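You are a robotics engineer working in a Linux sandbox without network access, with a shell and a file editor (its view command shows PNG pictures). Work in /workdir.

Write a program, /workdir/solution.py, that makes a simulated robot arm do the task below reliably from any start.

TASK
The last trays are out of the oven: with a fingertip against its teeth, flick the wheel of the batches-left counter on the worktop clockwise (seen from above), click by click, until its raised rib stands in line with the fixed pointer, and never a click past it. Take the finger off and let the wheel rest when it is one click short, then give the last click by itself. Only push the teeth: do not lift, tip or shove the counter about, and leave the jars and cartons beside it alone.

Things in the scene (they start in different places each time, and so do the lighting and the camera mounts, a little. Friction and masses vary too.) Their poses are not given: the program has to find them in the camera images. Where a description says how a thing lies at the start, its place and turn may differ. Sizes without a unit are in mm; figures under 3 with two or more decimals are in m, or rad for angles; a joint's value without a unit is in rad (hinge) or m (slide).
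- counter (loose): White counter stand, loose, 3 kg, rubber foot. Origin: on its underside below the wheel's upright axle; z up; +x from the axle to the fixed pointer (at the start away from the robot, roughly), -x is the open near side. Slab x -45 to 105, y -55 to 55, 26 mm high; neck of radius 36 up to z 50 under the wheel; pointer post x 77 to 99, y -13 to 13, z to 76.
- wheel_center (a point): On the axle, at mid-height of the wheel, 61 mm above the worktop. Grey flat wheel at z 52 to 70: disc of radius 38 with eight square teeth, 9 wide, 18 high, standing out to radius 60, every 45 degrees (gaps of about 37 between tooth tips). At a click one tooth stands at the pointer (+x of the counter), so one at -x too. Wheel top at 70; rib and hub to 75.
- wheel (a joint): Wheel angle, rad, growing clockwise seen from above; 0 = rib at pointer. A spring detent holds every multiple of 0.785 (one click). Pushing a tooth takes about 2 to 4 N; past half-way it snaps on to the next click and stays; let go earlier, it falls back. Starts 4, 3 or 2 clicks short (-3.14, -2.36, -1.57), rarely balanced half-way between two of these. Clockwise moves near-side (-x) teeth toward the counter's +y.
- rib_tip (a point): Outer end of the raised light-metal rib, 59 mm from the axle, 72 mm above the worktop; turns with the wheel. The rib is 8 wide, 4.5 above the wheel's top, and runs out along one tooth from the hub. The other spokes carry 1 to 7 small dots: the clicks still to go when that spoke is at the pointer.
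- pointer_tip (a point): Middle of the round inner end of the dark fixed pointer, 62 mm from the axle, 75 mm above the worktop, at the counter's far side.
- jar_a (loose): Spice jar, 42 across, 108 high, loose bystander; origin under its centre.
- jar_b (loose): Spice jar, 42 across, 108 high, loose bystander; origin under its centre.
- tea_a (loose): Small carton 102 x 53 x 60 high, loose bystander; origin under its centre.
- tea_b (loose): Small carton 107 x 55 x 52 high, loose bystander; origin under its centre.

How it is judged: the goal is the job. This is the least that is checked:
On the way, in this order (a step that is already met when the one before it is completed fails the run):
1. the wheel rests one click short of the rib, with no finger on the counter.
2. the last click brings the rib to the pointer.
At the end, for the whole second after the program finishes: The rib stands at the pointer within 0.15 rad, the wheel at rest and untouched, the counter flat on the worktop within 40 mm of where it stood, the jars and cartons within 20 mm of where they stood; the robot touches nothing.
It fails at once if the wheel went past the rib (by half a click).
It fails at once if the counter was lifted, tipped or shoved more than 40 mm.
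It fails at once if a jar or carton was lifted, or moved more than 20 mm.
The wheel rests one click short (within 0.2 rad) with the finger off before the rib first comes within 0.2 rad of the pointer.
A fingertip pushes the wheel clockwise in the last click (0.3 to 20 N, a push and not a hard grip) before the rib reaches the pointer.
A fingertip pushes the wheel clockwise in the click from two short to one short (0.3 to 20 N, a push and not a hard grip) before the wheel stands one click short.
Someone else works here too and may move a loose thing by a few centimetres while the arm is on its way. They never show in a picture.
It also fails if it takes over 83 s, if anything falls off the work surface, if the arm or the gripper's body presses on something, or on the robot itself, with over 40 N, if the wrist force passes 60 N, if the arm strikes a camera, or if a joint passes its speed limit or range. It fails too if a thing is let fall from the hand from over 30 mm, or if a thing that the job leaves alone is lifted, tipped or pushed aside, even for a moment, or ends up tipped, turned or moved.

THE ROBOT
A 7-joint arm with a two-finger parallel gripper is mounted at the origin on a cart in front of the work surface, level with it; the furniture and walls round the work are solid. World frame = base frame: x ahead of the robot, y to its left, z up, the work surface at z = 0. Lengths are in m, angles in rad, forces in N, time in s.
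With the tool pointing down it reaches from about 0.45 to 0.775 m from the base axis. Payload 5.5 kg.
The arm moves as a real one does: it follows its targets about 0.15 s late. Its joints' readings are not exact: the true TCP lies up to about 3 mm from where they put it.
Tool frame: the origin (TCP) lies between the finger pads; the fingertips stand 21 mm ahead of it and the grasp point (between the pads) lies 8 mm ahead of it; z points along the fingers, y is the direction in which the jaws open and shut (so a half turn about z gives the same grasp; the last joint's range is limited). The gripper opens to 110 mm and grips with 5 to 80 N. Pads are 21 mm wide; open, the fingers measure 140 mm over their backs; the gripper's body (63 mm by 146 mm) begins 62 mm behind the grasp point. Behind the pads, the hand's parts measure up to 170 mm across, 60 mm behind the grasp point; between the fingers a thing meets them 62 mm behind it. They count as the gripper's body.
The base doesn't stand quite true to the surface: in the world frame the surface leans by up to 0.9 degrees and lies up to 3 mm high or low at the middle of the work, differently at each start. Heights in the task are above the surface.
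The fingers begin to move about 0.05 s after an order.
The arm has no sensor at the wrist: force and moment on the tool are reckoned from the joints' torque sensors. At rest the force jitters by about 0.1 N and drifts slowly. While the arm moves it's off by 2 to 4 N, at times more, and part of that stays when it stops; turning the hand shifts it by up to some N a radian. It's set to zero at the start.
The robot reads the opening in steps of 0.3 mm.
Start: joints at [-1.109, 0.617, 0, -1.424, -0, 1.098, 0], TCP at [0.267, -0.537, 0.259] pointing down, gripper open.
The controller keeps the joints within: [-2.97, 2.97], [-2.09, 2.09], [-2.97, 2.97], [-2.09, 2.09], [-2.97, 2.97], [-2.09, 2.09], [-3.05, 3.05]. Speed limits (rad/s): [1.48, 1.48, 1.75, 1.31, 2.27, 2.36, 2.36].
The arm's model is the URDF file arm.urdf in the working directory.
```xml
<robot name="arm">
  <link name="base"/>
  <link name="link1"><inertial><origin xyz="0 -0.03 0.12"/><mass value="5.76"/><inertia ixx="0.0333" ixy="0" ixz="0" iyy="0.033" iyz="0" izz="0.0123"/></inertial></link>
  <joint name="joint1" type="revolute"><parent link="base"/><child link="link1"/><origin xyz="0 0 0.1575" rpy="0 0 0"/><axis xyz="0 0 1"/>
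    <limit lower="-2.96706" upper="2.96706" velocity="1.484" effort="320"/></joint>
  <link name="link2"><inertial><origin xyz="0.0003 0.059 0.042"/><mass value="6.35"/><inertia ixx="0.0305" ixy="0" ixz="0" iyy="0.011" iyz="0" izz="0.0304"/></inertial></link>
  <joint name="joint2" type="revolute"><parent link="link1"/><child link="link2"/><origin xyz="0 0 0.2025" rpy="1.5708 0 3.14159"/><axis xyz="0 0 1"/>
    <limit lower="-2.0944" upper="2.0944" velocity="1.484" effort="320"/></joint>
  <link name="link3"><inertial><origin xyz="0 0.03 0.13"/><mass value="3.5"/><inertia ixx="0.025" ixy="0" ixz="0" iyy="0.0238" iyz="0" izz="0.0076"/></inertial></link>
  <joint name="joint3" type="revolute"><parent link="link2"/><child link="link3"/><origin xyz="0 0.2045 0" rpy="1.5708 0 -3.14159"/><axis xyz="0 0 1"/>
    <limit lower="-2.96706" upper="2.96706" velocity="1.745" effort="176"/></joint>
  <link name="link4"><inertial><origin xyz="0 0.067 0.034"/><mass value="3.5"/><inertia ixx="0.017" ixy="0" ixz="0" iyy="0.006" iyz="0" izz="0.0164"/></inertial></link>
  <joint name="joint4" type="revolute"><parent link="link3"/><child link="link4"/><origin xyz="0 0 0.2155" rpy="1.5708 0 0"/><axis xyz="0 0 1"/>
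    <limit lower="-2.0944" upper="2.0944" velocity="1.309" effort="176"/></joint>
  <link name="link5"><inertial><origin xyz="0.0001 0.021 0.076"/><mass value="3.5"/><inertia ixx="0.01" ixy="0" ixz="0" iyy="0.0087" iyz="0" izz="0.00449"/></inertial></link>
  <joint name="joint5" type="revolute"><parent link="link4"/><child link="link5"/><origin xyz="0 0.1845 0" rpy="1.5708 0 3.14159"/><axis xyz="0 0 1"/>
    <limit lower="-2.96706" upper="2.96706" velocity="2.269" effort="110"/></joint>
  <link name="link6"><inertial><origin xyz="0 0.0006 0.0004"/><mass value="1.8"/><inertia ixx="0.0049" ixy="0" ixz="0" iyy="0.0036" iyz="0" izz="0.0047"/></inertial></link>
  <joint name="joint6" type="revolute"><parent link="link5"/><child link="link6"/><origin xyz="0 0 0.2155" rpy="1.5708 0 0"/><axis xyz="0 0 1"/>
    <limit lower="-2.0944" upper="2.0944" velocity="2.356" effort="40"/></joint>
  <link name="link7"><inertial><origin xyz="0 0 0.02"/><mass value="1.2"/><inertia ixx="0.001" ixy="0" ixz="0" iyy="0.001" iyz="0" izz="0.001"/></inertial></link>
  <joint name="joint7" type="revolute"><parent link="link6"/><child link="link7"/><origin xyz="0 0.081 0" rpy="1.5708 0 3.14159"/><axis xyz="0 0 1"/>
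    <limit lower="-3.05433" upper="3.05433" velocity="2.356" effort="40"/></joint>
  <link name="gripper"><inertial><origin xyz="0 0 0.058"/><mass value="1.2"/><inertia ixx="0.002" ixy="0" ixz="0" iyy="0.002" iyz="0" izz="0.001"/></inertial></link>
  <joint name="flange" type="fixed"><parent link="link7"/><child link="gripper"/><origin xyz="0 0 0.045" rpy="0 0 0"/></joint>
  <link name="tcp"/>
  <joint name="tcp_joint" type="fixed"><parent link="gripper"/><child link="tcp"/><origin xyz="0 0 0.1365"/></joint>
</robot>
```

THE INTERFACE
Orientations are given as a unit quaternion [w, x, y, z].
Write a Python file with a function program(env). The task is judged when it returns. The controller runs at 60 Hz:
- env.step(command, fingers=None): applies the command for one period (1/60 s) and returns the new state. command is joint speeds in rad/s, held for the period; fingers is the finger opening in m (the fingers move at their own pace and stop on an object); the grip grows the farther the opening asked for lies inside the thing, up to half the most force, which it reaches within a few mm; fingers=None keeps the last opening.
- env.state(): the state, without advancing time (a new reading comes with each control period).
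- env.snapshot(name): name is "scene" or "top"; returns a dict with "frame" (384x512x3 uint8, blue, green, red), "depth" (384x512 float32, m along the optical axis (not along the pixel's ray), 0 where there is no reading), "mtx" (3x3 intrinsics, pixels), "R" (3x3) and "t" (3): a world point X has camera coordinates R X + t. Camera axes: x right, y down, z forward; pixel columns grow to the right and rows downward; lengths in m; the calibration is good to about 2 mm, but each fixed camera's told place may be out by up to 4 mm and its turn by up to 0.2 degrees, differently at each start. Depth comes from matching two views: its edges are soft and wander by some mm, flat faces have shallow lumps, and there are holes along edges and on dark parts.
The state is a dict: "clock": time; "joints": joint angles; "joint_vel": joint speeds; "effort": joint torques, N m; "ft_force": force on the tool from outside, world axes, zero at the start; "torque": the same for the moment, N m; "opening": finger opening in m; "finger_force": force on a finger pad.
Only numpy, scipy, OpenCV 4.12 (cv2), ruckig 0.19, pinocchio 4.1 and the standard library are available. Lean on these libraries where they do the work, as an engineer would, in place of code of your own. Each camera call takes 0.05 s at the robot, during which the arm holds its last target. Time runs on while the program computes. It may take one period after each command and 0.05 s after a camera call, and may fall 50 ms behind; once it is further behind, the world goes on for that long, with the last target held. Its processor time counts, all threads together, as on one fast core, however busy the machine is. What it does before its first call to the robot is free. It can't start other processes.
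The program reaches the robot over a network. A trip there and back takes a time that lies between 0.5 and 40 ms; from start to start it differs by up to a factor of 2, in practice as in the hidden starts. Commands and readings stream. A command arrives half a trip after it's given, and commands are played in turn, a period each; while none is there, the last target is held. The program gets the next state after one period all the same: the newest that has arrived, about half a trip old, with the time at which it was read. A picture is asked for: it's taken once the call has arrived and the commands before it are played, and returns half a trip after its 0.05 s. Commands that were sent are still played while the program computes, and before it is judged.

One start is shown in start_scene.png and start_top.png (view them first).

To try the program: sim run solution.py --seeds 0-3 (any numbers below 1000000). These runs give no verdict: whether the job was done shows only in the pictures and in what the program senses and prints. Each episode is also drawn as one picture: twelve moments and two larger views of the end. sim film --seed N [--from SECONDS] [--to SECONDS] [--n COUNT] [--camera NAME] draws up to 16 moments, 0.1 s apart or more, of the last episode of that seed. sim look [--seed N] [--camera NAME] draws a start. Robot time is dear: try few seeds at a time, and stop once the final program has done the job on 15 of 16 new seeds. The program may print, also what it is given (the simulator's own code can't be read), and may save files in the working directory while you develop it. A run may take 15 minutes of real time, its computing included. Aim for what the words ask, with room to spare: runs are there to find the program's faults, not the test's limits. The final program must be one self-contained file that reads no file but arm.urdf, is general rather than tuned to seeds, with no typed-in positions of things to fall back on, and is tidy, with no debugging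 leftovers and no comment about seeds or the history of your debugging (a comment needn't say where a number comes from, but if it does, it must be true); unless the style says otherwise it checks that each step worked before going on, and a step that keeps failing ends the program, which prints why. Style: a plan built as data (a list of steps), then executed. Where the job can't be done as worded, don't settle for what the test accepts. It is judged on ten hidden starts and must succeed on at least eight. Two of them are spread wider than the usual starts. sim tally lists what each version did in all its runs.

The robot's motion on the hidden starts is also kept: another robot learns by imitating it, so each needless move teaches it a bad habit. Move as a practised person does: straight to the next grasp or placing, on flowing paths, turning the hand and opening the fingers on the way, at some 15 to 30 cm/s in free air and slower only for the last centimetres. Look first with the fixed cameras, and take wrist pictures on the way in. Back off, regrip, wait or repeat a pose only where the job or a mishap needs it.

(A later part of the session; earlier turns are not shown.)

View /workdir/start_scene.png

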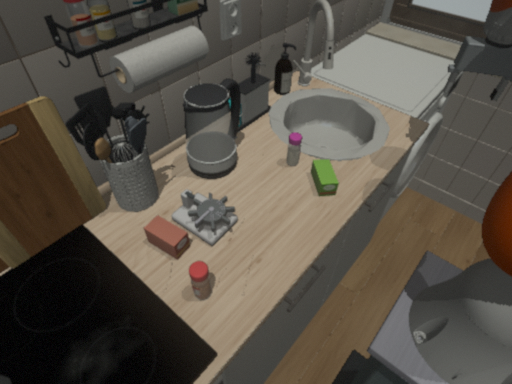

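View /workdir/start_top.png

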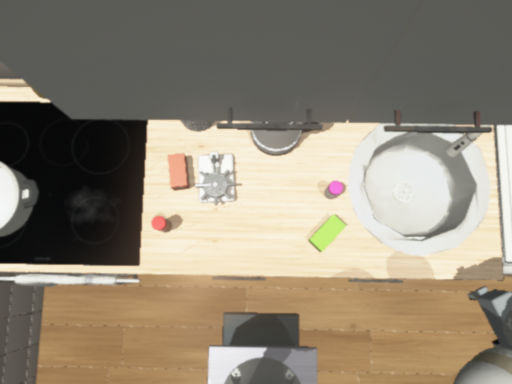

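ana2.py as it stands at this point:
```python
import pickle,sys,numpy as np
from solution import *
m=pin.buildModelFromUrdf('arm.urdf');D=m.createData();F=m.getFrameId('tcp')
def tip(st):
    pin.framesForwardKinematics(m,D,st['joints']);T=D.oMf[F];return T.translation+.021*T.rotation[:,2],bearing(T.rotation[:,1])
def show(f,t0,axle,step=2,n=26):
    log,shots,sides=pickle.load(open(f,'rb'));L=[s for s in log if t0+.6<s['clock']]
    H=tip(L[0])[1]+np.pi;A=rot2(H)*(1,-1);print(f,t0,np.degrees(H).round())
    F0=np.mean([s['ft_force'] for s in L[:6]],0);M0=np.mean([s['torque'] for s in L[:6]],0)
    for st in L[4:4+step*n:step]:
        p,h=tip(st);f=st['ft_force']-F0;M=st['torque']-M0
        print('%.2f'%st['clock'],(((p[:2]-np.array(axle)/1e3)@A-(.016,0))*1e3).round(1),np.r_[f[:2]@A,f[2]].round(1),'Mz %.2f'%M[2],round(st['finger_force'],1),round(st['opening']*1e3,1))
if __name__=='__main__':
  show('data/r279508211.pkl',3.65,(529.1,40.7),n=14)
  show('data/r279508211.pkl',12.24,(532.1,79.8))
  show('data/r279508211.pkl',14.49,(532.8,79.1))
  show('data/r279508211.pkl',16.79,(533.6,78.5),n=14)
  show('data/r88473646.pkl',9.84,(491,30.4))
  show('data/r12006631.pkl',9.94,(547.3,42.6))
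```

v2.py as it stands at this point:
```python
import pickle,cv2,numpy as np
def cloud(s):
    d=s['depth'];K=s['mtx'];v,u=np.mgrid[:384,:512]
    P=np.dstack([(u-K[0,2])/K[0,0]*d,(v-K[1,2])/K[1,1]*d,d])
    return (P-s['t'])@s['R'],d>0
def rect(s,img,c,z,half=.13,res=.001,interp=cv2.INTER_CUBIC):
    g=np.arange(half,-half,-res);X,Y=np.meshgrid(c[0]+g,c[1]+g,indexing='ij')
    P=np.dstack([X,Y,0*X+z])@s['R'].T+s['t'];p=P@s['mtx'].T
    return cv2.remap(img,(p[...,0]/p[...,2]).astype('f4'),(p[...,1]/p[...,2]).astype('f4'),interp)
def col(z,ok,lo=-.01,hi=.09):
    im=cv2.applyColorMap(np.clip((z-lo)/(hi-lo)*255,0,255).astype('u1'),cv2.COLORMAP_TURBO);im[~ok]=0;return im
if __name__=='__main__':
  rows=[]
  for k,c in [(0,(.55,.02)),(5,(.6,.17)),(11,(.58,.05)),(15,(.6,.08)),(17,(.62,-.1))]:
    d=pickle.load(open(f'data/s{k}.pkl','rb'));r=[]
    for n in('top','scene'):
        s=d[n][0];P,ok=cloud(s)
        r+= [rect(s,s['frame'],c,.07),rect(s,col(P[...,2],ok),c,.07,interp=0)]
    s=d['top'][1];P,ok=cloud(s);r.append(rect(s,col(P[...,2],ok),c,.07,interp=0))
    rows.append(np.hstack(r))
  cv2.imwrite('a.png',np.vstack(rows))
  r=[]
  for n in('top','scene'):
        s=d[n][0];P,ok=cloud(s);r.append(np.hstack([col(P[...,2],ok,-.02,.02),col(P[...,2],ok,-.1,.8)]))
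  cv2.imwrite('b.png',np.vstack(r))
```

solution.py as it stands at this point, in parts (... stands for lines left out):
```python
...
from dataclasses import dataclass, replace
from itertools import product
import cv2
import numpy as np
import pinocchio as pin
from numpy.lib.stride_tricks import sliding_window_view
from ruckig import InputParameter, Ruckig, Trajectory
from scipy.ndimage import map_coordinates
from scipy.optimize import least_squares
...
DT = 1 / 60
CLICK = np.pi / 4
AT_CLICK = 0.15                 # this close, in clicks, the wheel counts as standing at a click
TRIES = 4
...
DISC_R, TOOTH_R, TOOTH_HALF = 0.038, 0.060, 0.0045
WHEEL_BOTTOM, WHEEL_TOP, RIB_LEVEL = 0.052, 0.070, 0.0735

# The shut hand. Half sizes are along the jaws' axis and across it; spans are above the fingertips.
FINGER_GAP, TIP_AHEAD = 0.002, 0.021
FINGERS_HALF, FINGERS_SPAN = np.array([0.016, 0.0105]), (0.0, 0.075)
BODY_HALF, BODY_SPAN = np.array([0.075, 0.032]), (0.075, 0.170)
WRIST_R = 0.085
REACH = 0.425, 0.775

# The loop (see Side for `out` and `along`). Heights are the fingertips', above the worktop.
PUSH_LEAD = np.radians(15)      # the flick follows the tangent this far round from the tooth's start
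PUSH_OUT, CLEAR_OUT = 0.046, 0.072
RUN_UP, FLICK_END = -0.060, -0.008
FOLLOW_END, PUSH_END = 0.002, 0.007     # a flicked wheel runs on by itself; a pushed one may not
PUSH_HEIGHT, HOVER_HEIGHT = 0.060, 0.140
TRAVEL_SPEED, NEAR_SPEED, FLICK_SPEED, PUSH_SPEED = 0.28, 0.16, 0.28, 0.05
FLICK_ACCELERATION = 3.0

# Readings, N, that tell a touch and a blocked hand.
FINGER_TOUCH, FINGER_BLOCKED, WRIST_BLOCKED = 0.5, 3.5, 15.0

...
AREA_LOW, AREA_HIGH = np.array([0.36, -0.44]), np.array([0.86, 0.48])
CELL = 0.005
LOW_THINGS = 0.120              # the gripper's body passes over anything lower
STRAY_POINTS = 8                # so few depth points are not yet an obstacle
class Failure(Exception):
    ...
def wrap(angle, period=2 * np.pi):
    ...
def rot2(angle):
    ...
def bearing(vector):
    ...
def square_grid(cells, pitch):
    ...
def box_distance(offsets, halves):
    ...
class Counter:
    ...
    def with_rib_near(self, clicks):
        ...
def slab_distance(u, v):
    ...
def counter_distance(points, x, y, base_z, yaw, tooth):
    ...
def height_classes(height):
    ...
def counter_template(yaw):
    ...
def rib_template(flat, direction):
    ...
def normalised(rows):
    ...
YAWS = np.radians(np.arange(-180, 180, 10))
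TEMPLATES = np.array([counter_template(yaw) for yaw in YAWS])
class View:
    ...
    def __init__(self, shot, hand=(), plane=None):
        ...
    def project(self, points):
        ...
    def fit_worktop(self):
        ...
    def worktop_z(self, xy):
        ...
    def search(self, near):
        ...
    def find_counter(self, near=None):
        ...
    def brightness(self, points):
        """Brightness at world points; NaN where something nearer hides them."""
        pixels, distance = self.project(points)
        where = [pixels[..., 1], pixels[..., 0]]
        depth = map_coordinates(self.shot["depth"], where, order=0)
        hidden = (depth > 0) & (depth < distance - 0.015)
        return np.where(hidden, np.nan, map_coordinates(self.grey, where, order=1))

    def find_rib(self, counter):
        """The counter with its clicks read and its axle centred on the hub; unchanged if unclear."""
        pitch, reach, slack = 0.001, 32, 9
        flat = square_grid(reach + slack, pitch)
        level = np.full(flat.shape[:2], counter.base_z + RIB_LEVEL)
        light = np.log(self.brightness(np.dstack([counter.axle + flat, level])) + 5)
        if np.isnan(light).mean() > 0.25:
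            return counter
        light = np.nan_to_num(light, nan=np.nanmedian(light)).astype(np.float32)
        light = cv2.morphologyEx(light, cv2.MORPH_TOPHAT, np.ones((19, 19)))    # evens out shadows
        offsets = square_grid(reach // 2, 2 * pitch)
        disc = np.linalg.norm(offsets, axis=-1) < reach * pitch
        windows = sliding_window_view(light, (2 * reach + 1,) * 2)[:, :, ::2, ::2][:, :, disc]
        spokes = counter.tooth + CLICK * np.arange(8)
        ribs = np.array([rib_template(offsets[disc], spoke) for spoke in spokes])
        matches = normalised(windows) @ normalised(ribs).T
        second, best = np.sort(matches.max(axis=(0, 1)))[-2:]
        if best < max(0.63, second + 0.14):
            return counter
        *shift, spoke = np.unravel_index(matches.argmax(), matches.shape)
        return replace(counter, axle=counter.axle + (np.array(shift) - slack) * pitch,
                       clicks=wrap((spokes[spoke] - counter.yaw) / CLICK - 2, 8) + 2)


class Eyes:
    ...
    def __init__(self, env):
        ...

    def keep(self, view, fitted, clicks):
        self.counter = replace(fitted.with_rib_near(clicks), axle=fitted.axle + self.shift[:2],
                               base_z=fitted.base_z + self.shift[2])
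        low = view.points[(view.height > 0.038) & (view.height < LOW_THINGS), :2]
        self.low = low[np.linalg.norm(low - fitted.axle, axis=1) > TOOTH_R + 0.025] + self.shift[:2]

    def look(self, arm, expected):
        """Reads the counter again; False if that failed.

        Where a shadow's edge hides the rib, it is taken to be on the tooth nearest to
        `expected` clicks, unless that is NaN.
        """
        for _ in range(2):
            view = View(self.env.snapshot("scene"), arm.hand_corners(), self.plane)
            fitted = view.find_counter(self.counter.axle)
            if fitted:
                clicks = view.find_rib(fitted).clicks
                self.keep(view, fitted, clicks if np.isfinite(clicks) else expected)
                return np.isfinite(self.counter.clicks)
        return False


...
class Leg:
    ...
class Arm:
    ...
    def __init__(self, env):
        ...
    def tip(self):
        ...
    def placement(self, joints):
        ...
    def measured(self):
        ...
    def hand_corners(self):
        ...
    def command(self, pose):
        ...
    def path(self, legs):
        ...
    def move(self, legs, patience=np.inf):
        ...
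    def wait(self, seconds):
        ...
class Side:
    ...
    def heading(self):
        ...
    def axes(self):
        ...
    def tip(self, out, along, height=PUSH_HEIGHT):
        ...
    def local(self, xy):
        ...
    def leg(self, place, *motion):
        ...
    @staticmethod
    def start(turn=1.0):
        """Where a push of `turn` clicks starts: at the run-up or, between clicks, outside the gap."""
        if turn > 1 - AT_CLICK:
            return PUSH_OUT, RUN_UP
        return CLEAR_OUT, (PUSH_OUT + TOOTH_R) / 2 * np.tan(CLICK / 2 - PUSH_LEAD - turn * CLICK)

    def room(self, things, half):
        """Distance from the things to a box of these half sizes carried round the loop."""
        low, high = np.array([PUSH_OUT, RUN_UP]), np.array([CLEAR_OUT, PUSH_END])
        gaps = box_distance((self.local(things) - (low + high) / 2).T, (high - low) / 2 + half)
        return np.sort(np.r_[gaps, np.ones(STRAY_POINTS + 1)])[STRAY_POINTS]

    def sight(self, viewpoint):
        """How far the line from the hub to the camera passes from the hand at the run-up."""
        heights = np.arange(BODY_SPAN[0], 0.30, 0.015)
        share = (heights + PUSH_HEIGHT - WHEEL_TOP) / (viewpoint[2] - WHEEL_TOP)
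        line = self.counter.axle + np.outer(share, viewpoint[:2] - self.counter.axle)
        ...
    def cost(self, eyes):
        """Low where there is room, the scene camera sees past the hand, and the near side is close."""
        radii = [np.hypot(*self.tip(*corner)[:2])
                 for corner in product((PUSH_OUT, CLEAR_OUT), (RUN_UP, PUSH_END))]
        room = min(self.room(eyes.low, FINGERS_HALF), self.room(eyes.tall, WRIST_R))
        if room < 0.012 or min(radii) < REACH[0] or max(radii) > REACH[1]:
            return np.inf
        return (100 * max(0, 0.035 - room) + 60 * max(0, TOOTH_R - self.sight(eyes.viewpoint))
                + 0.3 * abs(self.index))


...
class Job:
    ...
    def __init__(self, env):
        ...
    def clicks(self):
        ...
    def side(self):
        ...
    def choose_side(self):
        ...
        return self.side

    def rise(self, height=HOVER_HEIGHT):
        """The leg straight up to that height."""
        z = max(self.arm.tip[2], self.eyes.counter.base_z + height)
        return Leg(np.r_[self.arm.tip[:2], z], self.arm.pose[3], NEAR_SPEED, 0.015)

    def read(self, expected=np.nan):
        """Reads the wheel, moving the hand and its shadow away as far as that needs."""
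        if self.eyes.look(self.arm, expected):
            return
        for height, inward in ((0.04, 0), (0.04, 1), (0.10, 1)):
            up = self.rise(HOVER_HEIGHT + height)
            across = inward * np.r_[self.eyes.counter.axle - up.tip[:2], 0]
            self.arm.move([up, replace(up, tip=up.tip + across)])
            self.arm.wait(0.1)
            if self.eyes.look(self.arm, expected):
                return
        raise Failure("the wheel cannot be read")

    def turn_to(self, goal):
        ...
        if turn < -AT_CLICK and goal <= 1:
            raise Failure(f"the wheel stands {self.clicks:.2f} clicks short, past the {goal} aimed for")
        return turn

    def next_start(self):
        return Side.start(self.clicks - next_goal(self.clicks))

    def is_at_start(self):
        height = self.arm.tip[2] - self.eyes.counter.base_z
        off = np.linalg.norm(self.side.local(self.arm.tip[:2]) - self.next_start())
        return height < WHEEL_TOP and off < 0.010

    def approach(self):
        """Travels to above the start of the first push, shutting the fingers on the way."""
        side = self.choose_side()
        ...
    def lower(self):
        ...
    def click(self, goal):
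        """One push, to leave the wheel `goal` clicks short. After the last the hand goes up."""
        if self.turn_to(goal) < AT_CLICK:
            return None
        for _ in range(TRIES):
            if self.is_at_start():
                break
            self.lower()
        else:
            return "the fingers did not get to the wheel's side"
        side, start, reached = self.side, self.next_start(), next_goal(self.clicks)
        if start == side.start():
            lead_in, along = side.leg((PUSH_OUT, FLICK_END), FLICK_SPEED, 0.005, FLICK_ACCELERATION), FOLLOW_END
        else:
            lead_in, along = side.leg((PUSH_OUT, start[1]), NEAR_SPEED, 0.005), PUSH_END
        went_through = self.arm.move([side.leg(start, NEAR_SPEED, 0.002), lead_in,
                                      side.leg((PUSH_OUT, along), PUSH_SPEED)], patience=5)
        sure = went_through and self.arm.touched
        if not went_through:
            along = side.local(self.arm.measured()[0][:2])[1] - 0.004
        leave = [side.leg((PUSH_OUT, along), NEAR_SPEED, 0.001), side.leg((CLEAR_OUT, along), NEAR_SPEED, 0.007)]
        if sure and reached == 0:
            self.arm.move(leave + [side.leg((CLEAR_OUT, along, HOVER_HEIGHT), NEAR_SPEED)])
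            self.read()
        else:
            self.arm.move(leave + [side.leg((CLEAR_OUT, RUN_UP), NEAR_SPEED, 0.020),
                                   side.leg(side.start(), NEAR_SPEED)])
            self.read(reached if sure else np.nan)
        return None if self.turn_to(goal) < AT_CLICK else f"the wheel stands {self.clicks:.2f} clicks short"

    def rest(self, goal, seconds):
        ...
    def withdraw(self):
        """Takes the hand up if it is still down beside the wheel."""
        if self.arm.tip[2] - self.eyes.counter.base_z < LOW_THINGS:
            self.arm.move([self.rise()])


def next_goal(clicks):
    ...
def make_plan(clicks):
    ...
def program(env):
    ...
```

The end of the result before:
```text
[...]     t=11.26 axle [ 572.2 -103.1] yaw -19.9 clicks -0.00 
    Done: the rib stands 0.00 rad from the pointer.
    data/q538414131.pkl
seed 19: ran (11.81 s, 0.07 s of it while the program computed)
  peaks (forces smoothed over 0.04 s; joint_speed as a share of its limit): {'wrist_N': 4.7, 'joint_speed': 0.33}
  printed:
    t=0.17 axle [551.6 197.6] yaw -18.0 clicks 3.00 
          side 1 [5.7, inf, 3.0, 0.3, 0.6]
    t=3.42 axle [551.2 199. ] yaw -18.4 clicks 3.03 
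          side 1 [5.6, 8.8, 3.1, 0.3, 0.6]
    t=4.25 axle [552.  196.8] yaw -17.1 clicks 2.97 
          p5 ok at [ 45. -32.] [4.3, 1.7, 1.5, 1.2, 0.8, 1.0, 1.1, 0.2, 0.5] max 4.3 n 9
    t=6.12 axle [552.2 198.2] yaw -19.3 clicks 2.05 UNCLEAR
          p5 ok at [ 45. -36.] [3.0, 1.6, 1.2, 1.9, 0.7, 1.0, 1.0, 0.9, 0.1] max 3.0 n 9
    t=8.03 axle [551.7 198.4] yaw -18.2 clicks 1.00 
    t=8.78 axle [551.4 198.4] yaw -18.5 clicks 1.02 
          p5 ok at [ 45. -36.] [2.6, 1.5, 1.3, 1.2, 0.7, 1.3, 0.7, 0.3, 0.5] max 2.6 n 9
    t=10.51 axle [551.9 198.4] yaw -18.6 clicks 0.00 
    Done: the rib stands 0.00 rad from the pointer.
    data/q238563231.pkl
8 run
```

```bash
cd /workdir; cat > t6.py <<'E'
from ana2 import *
import glob,cv2
np.set_printoptions(precision=2,suppress=True,linewidth=200)
def scores(v,c,axle,mode):
    light_pts=square_grid(41,.001)
    light=np.log(v.brightness(np.dstack([axle+light_pts,np.full((83,83),c.base_z+RIB_LEVEL)]))+5)
    if np.isnan(light).mean()>.25:return None
    light=np.nan_to_num(light,nan=np.nanmedian(light)).astype('f4');light=cv2.morphologyEx(light,cv2.MORPH_TOPHAT,np.ones((19,19)))
    k0=np.round(wrap((c.tooth-c.yaw)/CLICK,1),2);spokes=c.yaw+(k0+np.arange(8))*CLICK
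    off=square_grid(16,.002);disc=np.linalg.norm(off,axis=-1)<.032
    W=sliding_window_view(light,(65,65))[:,:,::2,::2][:,:,disc]
    if mode:W=W[7:12,7:12]
    return (normalised(W)@normalised(np.array([rib_template(off[disc],s) for s in spokes])).T).max((0,1))
for f in sorted(glob.glob('data/[qr]*.pkl')):
    log,shots,sides=pickle.load(open(f,'rb'));v0=View(shots[0][2]);c=v0.find_counter();b=v0.find_rib(c).axle-c.axle;last=None
    for n,st,s in shots[2:]:
        if n!='scene':continue
        v=View(s,(),v0.plane);g=v.find_counter(c.axle);k=v.find_rib(g);c=g
        if np.isfinite(k.clicks): last=k.clicks;continue
        a=scores(v,g,g.axle,0);a2=scores(v,g,g.axle+b,1)
        if a is not None:print(f[5:10],'%.1f'%st['clock'],'last %.1f'%last,a.argmax(),a,a2.argmax(),a2)
E
OMP_NUM_THREADS=1 python t6.py
```

```text
q2385 6.1 last 3.0 2 [0.18 0.39 0.61 0.45 0.4  0.4  0.3  0.33] 2 [0.17 0.38 0.61 0.43 0.39 0.39 0.29 0.32]
q3166 12.3 last 1.0 0 [0.57 0.26 0.39 0.23 0.2  0.19 0.07 0.13] 0 [0.57 0.25 0.38 0.22 0.18 0.14 0.06 0.06]
q7215 6.4 last 3.3 3 [0.12 0.04 0.01 0.4  0.32 0.28 0.26 0.03] 3 [0.12 0.04 0.01 0.37 0.32 0.28 0.26 0.03]
q7215 10.4 last 3.0 2 [0.02 0.08 0.62 0.22 0.22 0.2  0.14 0.02] 2 [0.02 0.05 0.61 0.17 0.22 0.2  0.14 0.03]
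q7215 12.1 last 3.0 1 [0.1  0.61 0.28 0.22 0.27 0.22 0.18 0.06] 1 [0.08 0.6  0.28 0.18 0.26 0.2  0.18 0.06]
q7803 7.4 last 2.0 1 [0.12 0.52 0.14 0.17 0.02 0.09 0.07 0.04] 1 [-0.02  0.51  0.14  0.15 -0.01  0.08  0.07  0.  ]
q9899 12.0 last 1.0 0 [0.35 0.23 0.21 0.32 0.19 0.11 0.05 0.03] 0 [0.35 0.23 0.2  0.29 0.18 0.11 0.05 0.03]
q9899 12.7 last 1.0 0 [ 0.38  0.12  0.11  0.19  0.16 -0.01 -0.1   0.02] 0 [ 0.37  0.05  0.07  0.14 -0.   -0.04 -0.1  -0.11]
r1960 8.6 last 3.0 4 [-0.    0.07 -0.04  0.03  0.27  0.05 -0.03  0.15] 4 [-0.12 -0.11 -0.07 -0.04  0.22 -0.06 -0.11 -0.09]
r1960 8.7 last 3.0 4 [ 0.    0.06 -0.05 -0.01  0.26  0.15 -0.04  0.16] 4 [-0.11 -0.12 -0.1  -0.07  0.2  -0.04 -0.08 -0.07]
r2795 19.5 last 2.0 2 [0.25 0.3  0.59 0.36 0.41 0.39 0.3  0.33] 2 [0.25 0.3  0.58 0.29 0.4  0.38 0.3  0.32]
r2795 26.7 last 1.0 0 [0.47 0.22 0.16 0.12 0.05 0.19 0.   0.31] 0 [ 0.41  0.16  0.08  0.07  0.09  0.11 -0.03 -0.02]
r2795 26.8 last 1.0 0 [0.46 0.23 0.18 0.11 0.06 0.19 0.   0.31] 0 [ 0.41  0.16  0.07  0.06  0.09  0.1  -0.05 -0.03]
r5130 7.8 last 3.0 5 [0.33 0.34 0.3  0.38 0.45 0.48 0.28 0.43] 5 [0.3  0.27 0.27 0.36 0.44 0.46 0.27 0.39]
r5130 7.9 last 3.0 4 [0.36 0.36 0.33 0.41 0.5  0.49 0.31 0.44] 4 [0.34 0.32 0.31 0.41 0.5  0.49 0.3  0.42]
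r5130 12.8 last 3.0 3 [0.11 0.25 0.1  0.33 0.24 0.32 0.13 0.19] 3 [0.07 0.09 0.07 0.32 0.23 0.23 0.12 0.16]
r5130 12.9 last 3.0 3 [0.11 0.22 0.12 0.37 0.26 0.3  0.15 0.19] 3 [0.09 0.11 0.1  0.36 0.26 0.24 0.15 0.16]
r5130 17.8 last 3.0 3 [0.31 0.36 0.29 0.55 0.49 0.49 0.32 0.37] 3 [0.3  0.3  0.28 0.54 0.48 0.48 0.31 0.36]
r5130 17.9 last 3.0 3 [0.31 0.34 0.28 0.55 0.48 0.48 0.3  0.38] 3 [0.3  0.3  0.27 0.54 0.48 0.48 0.29 0.37]
r5541 6.4 last 2.0 3 [0.09 0.12 0.18 0.29 0.27 0.14 0.2  0.19] 3 [0.03 0.01 0.21 0.28 0.26 0.07 0.15 0.13]
r5541 6.5 last 2.0 3 [0.1  0.12 0.2  0.27 0.25 0.13 0.2  0.2 ] 3 [0.02 0.01 0.21 0.26 0.24 0.06 0.14 0.11]
```

```bash
cd /workdir; python - <<'E'
s=open('solution.py').read()
def R(a,b):
    global s
    assert s.count(a)==1,a
    s=s.replace(a,b)
R('''    def find_rib(self, counter):
        """The counter with its clicks read and its axle centred on the hub; unchanged if unclear."""
''','''    def find_rib(self, counter, expected=np.nan):
        """The counter with its clicks read and its axle centred on the hub; unchanged if unclear.

        A faint match counts only if it shows the `expected` number of clicks.
        """
''')
R('''        if best < max(0.63, second + 0.14):
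            return counter
        *shift, spoke = np.unravel_index(matches.argmax(), matches.shape)
        return replace(counter, axle=counter.axle + (np.array(shift) - slack) * pitch,
                       clicks=wrap((spokes[spoke] - counter.yaw) / CLICK - 2, 8) + 2)
''','''        *shift, spoke = np.unravel_index(matches.argmax(), matches.shape)
        clicks = wrap((spokes[spoke] - counter.yaw) / CLICK - 2, 8) + 2
        if best > max(0.63, second + 0.14) or (best > 0.33 and abs(clicks - expected) < 0.25):
            return replace(counter, axle=counter.axle + (np.array(shift) - slack) * pitch, clicks=clicks)
        return counter
''')
R('''    def look(self, arm, expected):
        """Reads the counter again; False if that failed.

        Where a shadow's edge hides the rib, it is taken to be on the tooth nearest to
        `expected` clicks, unless that is NaN.
''','''    def look(self, arm, expected, sure):
        """Reads the counter again; False if that failed.

        Where a shadow's edge hides the rib and the caller is `sure` of the `expected`
        clicks, the rib is taken to be on the tooth nearest to that.
''')
R('''                clicks = view.find_rib(fitted).clicks
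                self.keep(view, fitted, clicks if np.isfinite(clicks) else expected)
''','''                clicks = view.find_rib(fitted, expected).clicks
                self.keep(view, fitted, expected if sure and np.isnan(clicks) else clicks)
''')
R("def read(self, expected=np.nan):","def read(self, expected, sure=True):")
s=s.replace("self.eyes.look(self.arm, expected)","self.eyes.look(self.arm, expected, sure)")
R("            self.read()\n","            self.read(reached, sure=False)\n")
R("self.read(reached if sure else np.nan)","self.read(reached, sure=felt)")
R("sure = went_through and","felt = went_through and")
R("if sure and reached == 0","if felt and reached == 0")
R('''        leave = [side.leg((PUSH_OUT, along), NEAR_SPEED, 0.001), side.leg((CLEAR_OUT, along), NEAR_SPEED, 0.007)]
''','''        outside = CLEAR_OUT, along + EXIT_SLANT * went_through
        leave = [side.leg((PUSH_OUT, along), NEAR_SPEED, 0.001), side.leg(outside, NEAR_SPEED, 0.007)]
''')
R("side.leg((CLEAR_OUT, along, HOVER_HEIGHT), NEAR_SPEED)","side.leg((*outside, HOVER_HEIGHT), NEAR_SPEED)")
R("FOLLOW_END, PUSH_END = 0.002, 0.007     # a flicked wheel runs on by itself; a pushed one may not\n","FOLLOW_END, PUSH_END = 0.0035, 0.006    # a flicked wheel runs on by itself; a pushed one may not\nEXIT_SLANT = 0.005              # the way out follows the middle of the gap\n")
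R('''    def room(self, things, half):
        """Distance from the things to a box of these half sizes carried round the loop."""
        low, high = np.array([PUSH_OUT, RUN_UP]), np.array([CLEAR_OUT, PUSH_END])
        gaps = box_distance((self.local(things) - (low + high) / 2).T, (high - low) / 2 + half)
        return np.sort(np.r_[gaps, np.ones(STRAY_POINTS + 1)])[STRAY_POINTS]
''','''    def room(self, eyes):
        """Least distance, round the loop, from the fingers to low things and the wrist to tall ones."""
        low, high = np.array([PUSH_OUT, RUN_UP]), np.array([CLEAR_OUT, PUSH_END + EXIT_SLANT])
        gaps = [box_distance((self.local(things) - (low + high) / 2).T, (high - low) / 2 + half)
                for things, half in ((eyes.low, FINGERS_HALF), (eyes.tall, WRIST_R))]
        return np.sort(np.concatenate([*gaps, np.ones(STRAY_POINTS + 1)]))[STRAY_POINTS]
''')
R('''        room = min(self.room(eyes.low, FINGERS_HALF), self.room(eyes.tall, WRIST_R))
        if room < 0.012 or min(radii) < REACH[0] or max(radii) > REACH[1]:
            return np.inf
        return (100 * max(0, 0.035 - room) + 60 * max(0, TOOTH_R - self.sight(eyes.viewpoint))
                + 0.3 * abs(self.index))
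''','''        room, reach = self.room(eyes), min(min(radii) - REACH[0], REACH[1] - max(radii))
        if room < 0.010 or reach < 0:
            return np.inf
        return (100 * max(0, 0.035 - room) + 100 * max(0, 0.015 - reach)
                + 60 * max(0, TOOTH_R - self.sight(eyes.viewpoint)) + 0.3 * abs(self.index))
''')
R("REACH = 0.425, 0.775","REACH = 0.421, 0.775")
R("return height < WHEEL_TOP and off < 0.010","return height < WHEEL_TOP and off < 0.010 and self.side.room(self.eyes) > 0.003")
open('solution.py','w').write(s)
t=open('mkdev.sh').read().replace("def f(self,c):\n        r=fr(self,c)","def f(self,c,e=np.nan):\n        r=fr(self,c,e)");open('mkdev.sh','w').write(t)
E
sh mkdev.sh
cp dev.py f1.py; cat >> f1.py <<'E'
_i=Eyes.__init__
def i(self,env):
    _i(self,env);self.counter.axle=self.counter.axle+[.03,-.03];self.counter.yaw+=.2;self.counter.clicks=np.nan
Eyes.__init__=i
_l=Job.lower;N=[0]
def l(self):
    N[0]+=1
    if N[0]==1: self.eyes.counter.axle=self.eyes.counter.axle+[-.02,-.02]
    return _l(self)
Job.lower=l
_c=Job.click;M=[0]
def c(self,g):
    global FLICK_SPEED
    M[0]+=1;FLICK_SPEED=.05 if M[0]==2 else .28
    return _c(self,g)
Job.click=c
E
cp dev.py f2.py; cat >> f2.py <<'E'
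_co=Side.cost
Side.cost=lambda s,e:_co(s,e) if s.index==-2 else np.inf
E
sim run f1.py --seeds 1; sim run f2.py --seeds 16
```

```text
seed 1: ran (16.57 s, 0.05 s of it while the program computed)
  peaks (forces smoothed over 0.04 s; joint_speed as a share of its limit): {'wrist_N': 12.2, 'joint_speed': 0.32}
  printed:
    t=0.15 axle [577.6  52.2] yaw 2.8 clicks 3.42 
          side 0 [6.8, 1.8, 0.0, 2.6, inf]
    t=2.85 axle [578.   52.5] yaw 2.3 clicks 3.47 
          side 0 [5.9, 2.6, 0.0, 0.3, inf]
    t=4.45 axle [577.5  52.8] yaw 1.6 clicks 3.41 
    lower: the fingers did not get to the wheel's side
          side 0 [5.9, 3.1, 0.0, 0.3, inf]
    t=6.08 axle [577.9  52.7] yaw 2.5 clicks 3.41 
    t=8.16 axle [577.6  52.1] yaw 3.0 clicks 2.98 
          p5 ok at [ 45. -33.] [2.2, 3.8, 5.3, 6.8, 8.4, 2.3, 1.5, 2.1, 0.9] max 8.4 n 25
    t=10.74 axle [577.9  53.7] yaw 1.6 clicks 2.00 
          p5 ok at [ 45. -36.] [3.1, 1.9, 1.5, 1.7, 1.1, 1.1, 1.3, 0.9, 0.3] max 3.1 n 8
    t=12.71 axle [577.5  52.8] yaw 2.4 clicks 1.00 
    t=13.46 axle [577.6  52.8] yaw 2.5 clicks 1.00 
          p5 ok at [ 45. -32.] [2.6, 1.5, 1.8, 1.1, 0.8, 0.8, 0.6, 0.3, 0.6] max 2.6 n 10
    t=15.28 axle [578.4  53.4] yaw 2.0 clicks -0.00 
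    Done: the rib stands 0.00 rad from the pointer.
    data/q652724165.pkl
seed 1 drawn, picture: /workdir/pics/film_44_1.png
1 run
seed 16: ran (14.91 s, 0.07 s of it while the program computed)
  peaks (forces smoothed over 0.04 s; joint_speed as a share of its limit): {'wrist_N': 1.82, 'joint_speed': 0.34}
  printed:
    t=0.17 axle [467.4  47. ] yaw 3.3 clicks 3.00 
          side -2 [6.2, inf, inf, inf, inf]
    t=4.13 axle [467.2  47.5] yaw 2.8 clicks 3.04 UNCLEAR
          side -2 [6.2, inf, inf, inf, inf]
    t=6.51 axle [467.6  47.5] yaw 2.1 clicks 3.04 UNCLEAR
    lower: the fingers did not get to the wheel's side
          side -2 [6.2, inf, inf, inf, inf]
    t=8.88 axle [468.4  48.2] yaw 2.5 clicks 3.05 UNCLEAR
    lower: the fingers did not get to the wheel's side
          side -2 [6.2, inf, inf, inf, inf]
    t=11.24 axle [467.7  47.5] yaw 2.5 clicks 3.03 UNCLEAR
    lower: the fingers did not get to the wheel's side
          side -2 [6.2, inf, inf, inf, inf]
    t=13.61 axle [467.   47.8] yaw 1.5 clicks 3.07 UNCLEAR
    lower: the fingers did not get to the wheel's side
    Stopped at 'lower': still failing after 4 tries.
    data/q996307662.pkl
seed 16 drawn, picture: /workdir/pics/film_45_16.png
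1 run
```

```bash
cd /workdir; python - <<'E'
s=open('solution.py').read()
def R(a,b):
    global s
    assert s.count(a)==1,a
    s=s.replace(a,b)
R('''        """Reads the wheel, moving the hand and its shadow away as far as that needs."""
        if self.eyes.look(self.arm, expected, sure):
            return
''','''        """Reads the wheel, moving the hand and its shadow away as far as that needs.

        On a side where the lowered hand hides the wheel, a `sure` count is taken on trust.
        """
        hidden = self.is_lowered() and self.side.sight(self.eyes.viewpoint) < DISC_R / 2
        if hidden and sure:
            self.eyes.counter.clicks = expected
            return
        if not hidden and self.eyes.look(self.arm, expected, sure):
            return
''')
R('''    def is_at_start(self):
        height = self.arm.tip[2] - self.eyes.counter.base_z
''','''    def is_lowered(self):
        return self.arm.tip[2] < self.eyes.counter.base_z + WHEEL_TOP

    def is_at_start(self):
''')
R("return height < WHEEL_TOP and off","return self.is_lowered() and off")
R("if self.arm.tip[2] - self.eyes.counter.base_z < LOW_THINGS:","if self.is_lowered():")
open('solution.py','w').write(s)
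E
sh mkdev.sh
cp dev.py f1.py; cat >> f1.py <<'E'
_c=Job.click;M=[0]
def c(self,g):
    global FLICK_SPEED
    M[0]+=1;FLICK_SPEED=.035 if M[0] in(1,3) else .28
    return _c(self,g)
Job.click=c
E
cp dev.py f2.py; cat >> f2.py <<'E'
_co=Side.cost
Side.cost=lambda s,e:_co(s,e) if s.index==-2 else np.inf
E
sim run f1.py --seeds 2; sim run f2.py --seeds 16
```

```text
seed 2: ran (15.72 s, 0.15 s of it while the program computed)
  peaks (forces smoothed over 0.04 s; joint_speed as a share of its limit): {'wrist_N': 16.25, 'joint_speed': 0.33}
  printed:
    t=0.20 axle [547.7  37.9] yaw -35.3 clicks 3.01 
          side 1 [inf, 5.7, 2.1, 0.3, 0.6]
    t=2.88 axle [547.6  37.7] yaw -35.4 clicks 3.01 
          side 1 [inf, 5.7, 2.1, 0.3, 0.6]
    t=3.72 axle [547.1  37.4] yaw -35.7 clicks 3.00 
          p5 BLOCKED at [ 45. -37.] [1.2, 2.2, 3.2, 4.2, 5.2, 6.3, 7.3, 7.5] max 7.5 n 8
          pinf ok at [ 46. -33.] [6.9, 6.9, 7.1, 7.0, 6.9, 6.9, 6.9, 6.9, 6.8] max 7.1 n 15
    t=5.72 axle [548.   39.1] yaw -38.3 clicks 3.03 
    click: the wheel stands 3.03 clicks short
          p5 ok at [ 45. -36.] [6.4, 2.6, 1.3, 1.7, 1.2, 0.8, 0.7, 0.3, 0.9] max 6.4 n 8
    t=7.74 axle [548.5  39.1] yaw -36.9 clicks 1.99 
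          p5 BLOCKED at [ 45. -37.] [0.4, 1.7, 2.8, 3.8, 4.8, 5.9, 6.9, 7.6] max 7.6 n 8
          pinf ok at [ 46. -33.] [7.1, 6.9, 7.1, 7.1, 6.9, 6.9, 6.9, 6.9, 6.8] max 7.1 n 15
    t=9.91 axle [548.3  40.3] yaw -39.0 clicks 2.02 
    click: the wheel stands 2.02 clicks short
          p5 ok at [ 45. -36.] [2.2, 1.0, 1.8, 1.2, 1.0, 0.5, 1.1, 0.3, 0.6] max 2.2 n 9
    t=11.91 axle [549.1  41.4] yaw -39.4 clicks 1.01 
    t=12.66 axle [549.   41.2] yaw -39.0 clicks 1.00 
          p5 ok at [ 45. -36.] [4.2, 1.9, 1.3, 1.0, 1.0, 1.3, 0.5, 0.4, 0.6] max 4.2 n 10
    t=14.38 axle [548.5  40.7] yaw -38.4 clicks -0.03 
    Done: the rib stands 0.02 rad from the pointer.
    data/q209286437.pkl
seed 2 drawn, picture: /workdir/pics/film_46_2.png
1 run
seed 16: ran (12.47 s, 0.07 s of it while the program computed)
  peaks (forces smoothed over 0.04 s; joint_speed as a share of its limit): {'wrist_N': 4.68, 'joint_speed': 0.45}
  printed:
    t=0.17 axle [467.4  47. ] yaw 3.3 clicks 3.00 
          side -2 [6.2, inf, inf, inf, inf]
    t=4.13 axle [467.2  47.5] yaw 2.8 clicks 3.04 UNCLEAR
          side -2 [6.2, inf, inf, inf, inf]
          p5 ok at [ 47. -28.] [3.6, 2.0, 2.8, 1.1, 1.4, 1.4, 1.0, 0.9, 0.8] max 3.6 n 13
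          pinf ok at [47.  3.] [0.4, 0.2, 0.0, 0.0, 0.0, 0.0, 0.0, 0.0, 0.0] max 0.4 n 1
          p5 ok at [ 47. -28.] [5.1, 3.5, 1.5, 2.0, 0.9, 1.0, 0.3, 1.0, 0.9] max 5.1 n 13
          p5 ok at [ 47. -28.] [4.5, 3.2, 1.4, 2.2, 1.5, 0.5, 0.7, 1.1, 1.0] max 4.5 n 11
          pinf ok at [46.  3.] [2.1, 0.6, 0.1, 0.0, 0.0, 0.0, 0.0, 0.0, 0.0] max 2.1 n 2
    t=11.17 axle [468.3  46.9] yaw 1.8 clicks 0.04 
    Done: the rib stands 0.03 rad from the pointer.
    data/q936129095.pkl
seed 16 drawn, picture: /workdir/pics/film_47_16.png
1 run
```

```bash
cd /workdir; sim run solution.py --seeds 1000-1007
```

```text
seed 1000: ran (11.15 s, 0.12 s of it while the program computed)
  peaks (forces smoothed over 0.04 s; joint_speed as a share of its limit): {'wrist_N': 3.7, 'joint_speed': 0.35}
  printed:
    Done: the rib stands 0.03 rad from the pointer.
seed 1001: ran (12.8 s, 0.07 s of it while the program computed)
  peaks (forces smoothed over 0.04 s; joint_speed as a share of its limit): {'wrist_N': 9.76, 'joint_speed': 0.5}
  printed:
    Done: the rib stands 0.01 rad from the pointer.
seed 1002: ran (6.82 s, 0.11 s of it while the program computed)
  peaks (forces smoothed over 0.04 s; joint_speed as a share of its limit): {'wrist_N': 1.6, 'joint_speed': 0.3}
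  printed:
    Stopped at 'approach': the wheel cannot be read.
seed 1003: ran (11.27 s, 0.09 s of it while the program computed)
  peaks (forces smoothed over 0.04 s; joint_speed as a share of its limit): {'wrist_N': 4.81, 'joint_speed': 0.5}
  printed:
    Done: the rib stands 0.01 rad from the pointer.
seed 1004: ran (10.61 s)
  peaks (forces smoothed over 0.04 s; joint_speed as a share of its limit): {'wrist_N': 10.68, 'joint_speed': 0.38}
  printed:
    Done: the rib stands 0.01 rad from the pointer.
seed 1005: ran (9.62 s, 0.17 s of it while the program computed)
  peaks (forces smoothed over 0.04 s; joint_speed as a share of its limit): {'wrist_N': 4.55, 'joint_speed': 0.33}
  printed:
    Done: the rib stands 0.02 rad from the pointer.
seed 1006: ran (10.15 s, 0.13 s of it while the program computed)
  peaks (forces smoothed over 0.04 s; joint_speed as a share of its limit): {'wrist_N': 3.57, 'joint_speed': 0.34}
  printed:
    Done: the rib stands 0.01 rad from the pointer.
seed 1007: ran (11.12 s, 0.1 s of it while the program computed)
  peaks (forces smoothed over 0.04 s; joint_speed as a share of its limit): {'wrist_N': 5.65, 'joint_speed': 0.33}
  printed:
    Done: the rib stands 0.01 rad from the pointer.
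seed 1000 drawn, picture: /workdir/pics/film_55_1000.png
seed 1001 drawn, picture: /workdir/pics/film_55_1001.png
seed 1002 drawn, picture: /workdir/pics/film_55_1002.png
seed 1003 drawn, picture: /workdir/pics/film_55_1003.png
seed 1004 drawn, picture: /workdir/pics/film_55_1004.png
seed 1005 drawn, picture: /workdir/pics/film_55_1005.png
seed 1006 drawn, picture: /workdir/pics/film_55_1006.png
seed 1007 drawn, picture: /workdir/pics/film_55_1007.png
8 run
```

View /workdir/pics/film_55_1002.png

```bash
cd /workdir; sh mkdev.sh; sim run dev.py --seeds 1002
```

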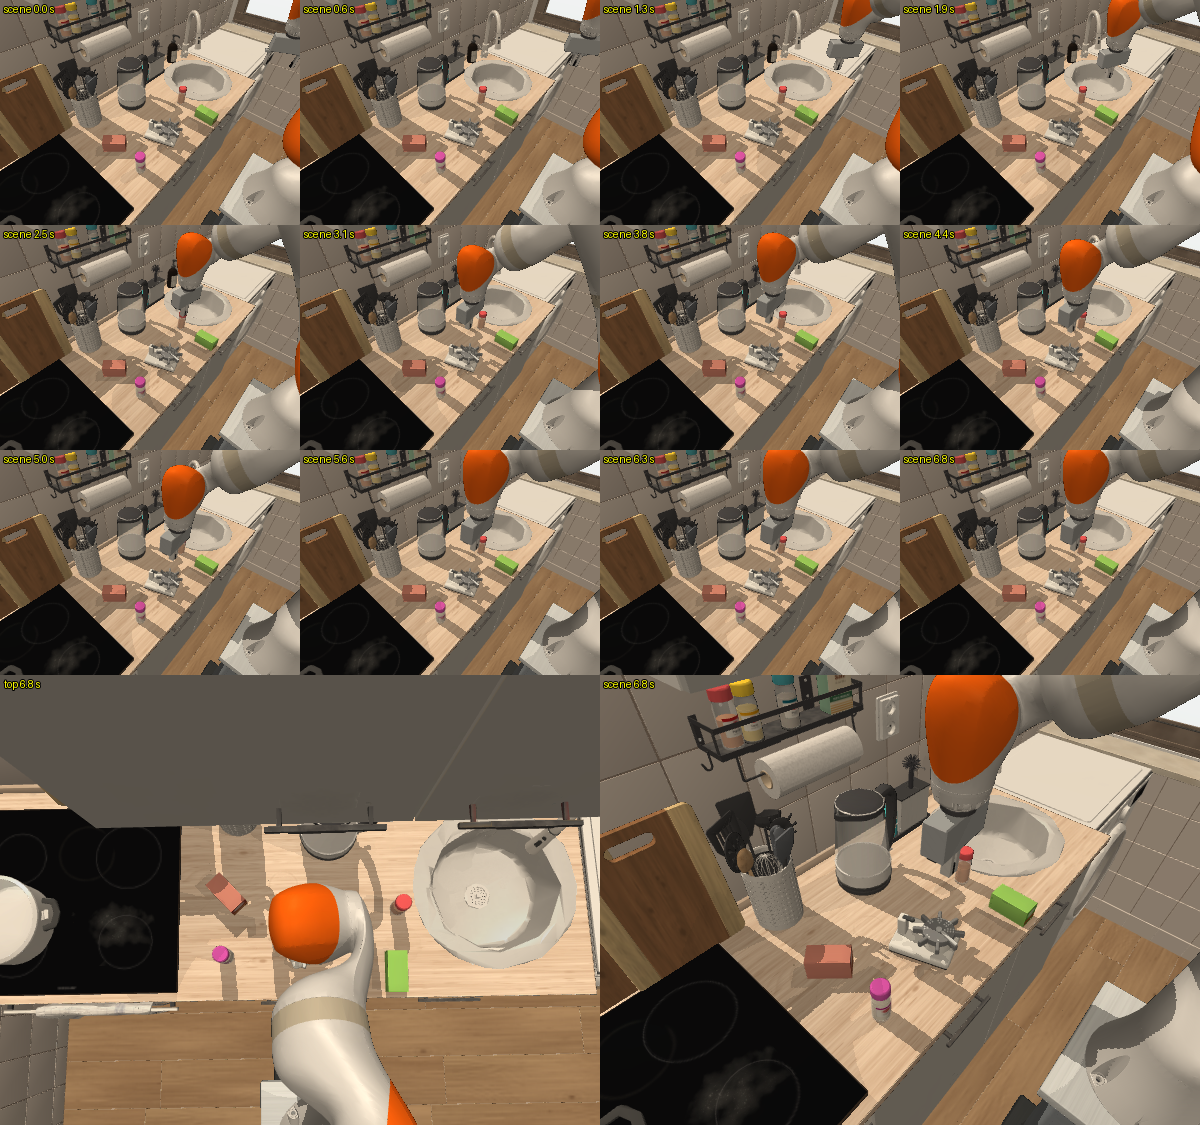

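```text
seed 1002: ran (6.81 s, 0.09 s of it while the program computed)
  peaks (forces smoothed over 0.04 s; joint_speed as a share of its limit): {'wrist_N': 1.6, 'joint_speed': 0.3}
  printed:
    t=0.19 axle [490.   28.6] yaw 19.7 clicks nan UNCLEAR
          side 2 [6.1, inf, inf, 0.9, 0.6]
    t=3.06 axle [490.4  28.5] yaw 18.8 clicks nan UNCLEAR
    t=3.74 axle [490.8  28.8] yaw 19.8 clicks nan UNCLEAR
    t=4.71 axle [490.8  28.2] yaw 20.3 clicks nan UNCLEAR
    t=5.51 axle [490.7  28.3] yaw 20.3 clicks nan UNCLEAR
    Stopped at 'approach': the wheel cannot be read.
    data/q511038982.pkl
seed 1002 drawn, picture: /workdir/pics/film_56_1002.png
1 run
```

```bash
cd /workdir; cat > t7.py <<'E'
from ana2 import *
import cv2
np.set_printoptions(precision=2,suppress=True,linewidth=200)
exec(open('t6.py').read().split('for f in')[0].split('\n',3)[3])
log,shots,sides=pickle.load(open('data/q511038982.pkl','rb'));S=[];T=[]
for n,st,s in shots[:3]+shots[-1:]:
    v=View(s);g=v.find_counter();print(n,g,scores(v,g,g.axle,0))
    from v2 import rect
    S.append(cv2.convertScaleAbs(rect(s,s['frame'],g.axle,g.base_z+.0735,half=.1,res=.0006),alpha=1.4))
    l=np.log(v.brightness(np.dstack([g.axle+square_grid(41,.001),np.full((83,83),g.base_z+RIB_LEVEL)]))+5).astype('f4')
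    l=cv2.morphologyEx(np.nan_to_num(l,nan=4),cv2.MORPH_TOPHAT,np.ones((19,19)))
    T.append(cv2.resize(cv2.cvtColor((l[::-1,::-1]*400).clip(0,255).astype('u1'),8),S[0].shape[:2]))
cv2.imwrite('a.png',np.vstack([np.hstack(S),np.hstack(T)]))
E
python t7.py
```

View /workdir/a.png

```text
scene Counter(axle=array([0.49, 0.03]), base_z=np.float64(0.0028121179093860667), yaw=np.float64(0.3438799179266716), tooth=np.float64(-0.17158935729593683), clicks=nan) [0.31 0.16 0.31 0.63 0.34 0.26 0.16 0.19]
top Counter(axle=array([0.49, 0.03]), base_z=np.float64(0.004693311780165552), yaw=np.float64(0.40129222727808955), tooth=np.float64(-0.19174093351866842), clicks=nan) [0.24 0.13 0.13 0.52 0.41 0.38 0.25 0.2 ]
scene Counter(axle=array([0.49, 0.03]), base_z=np.float64(0.002828248758301912), yaw=np.float64(0.32810232159051606), tooth=np.float64(-0.19221666153483033), clicks=nan) [0.31 0.16 0.31 0.62 0.36 0.26 0.17 0.19]
scene Counter(axle=array([0.49, 0.03]), base_z=np.float64(0.00257758308582314), yaw=np.float64(0.3536115410507552), tooth=np.float64(-0.2004328645322438), clicks=nan) [0.3  0.15 0.28 0.62 0.34 0.27 0.16 0.19]
```

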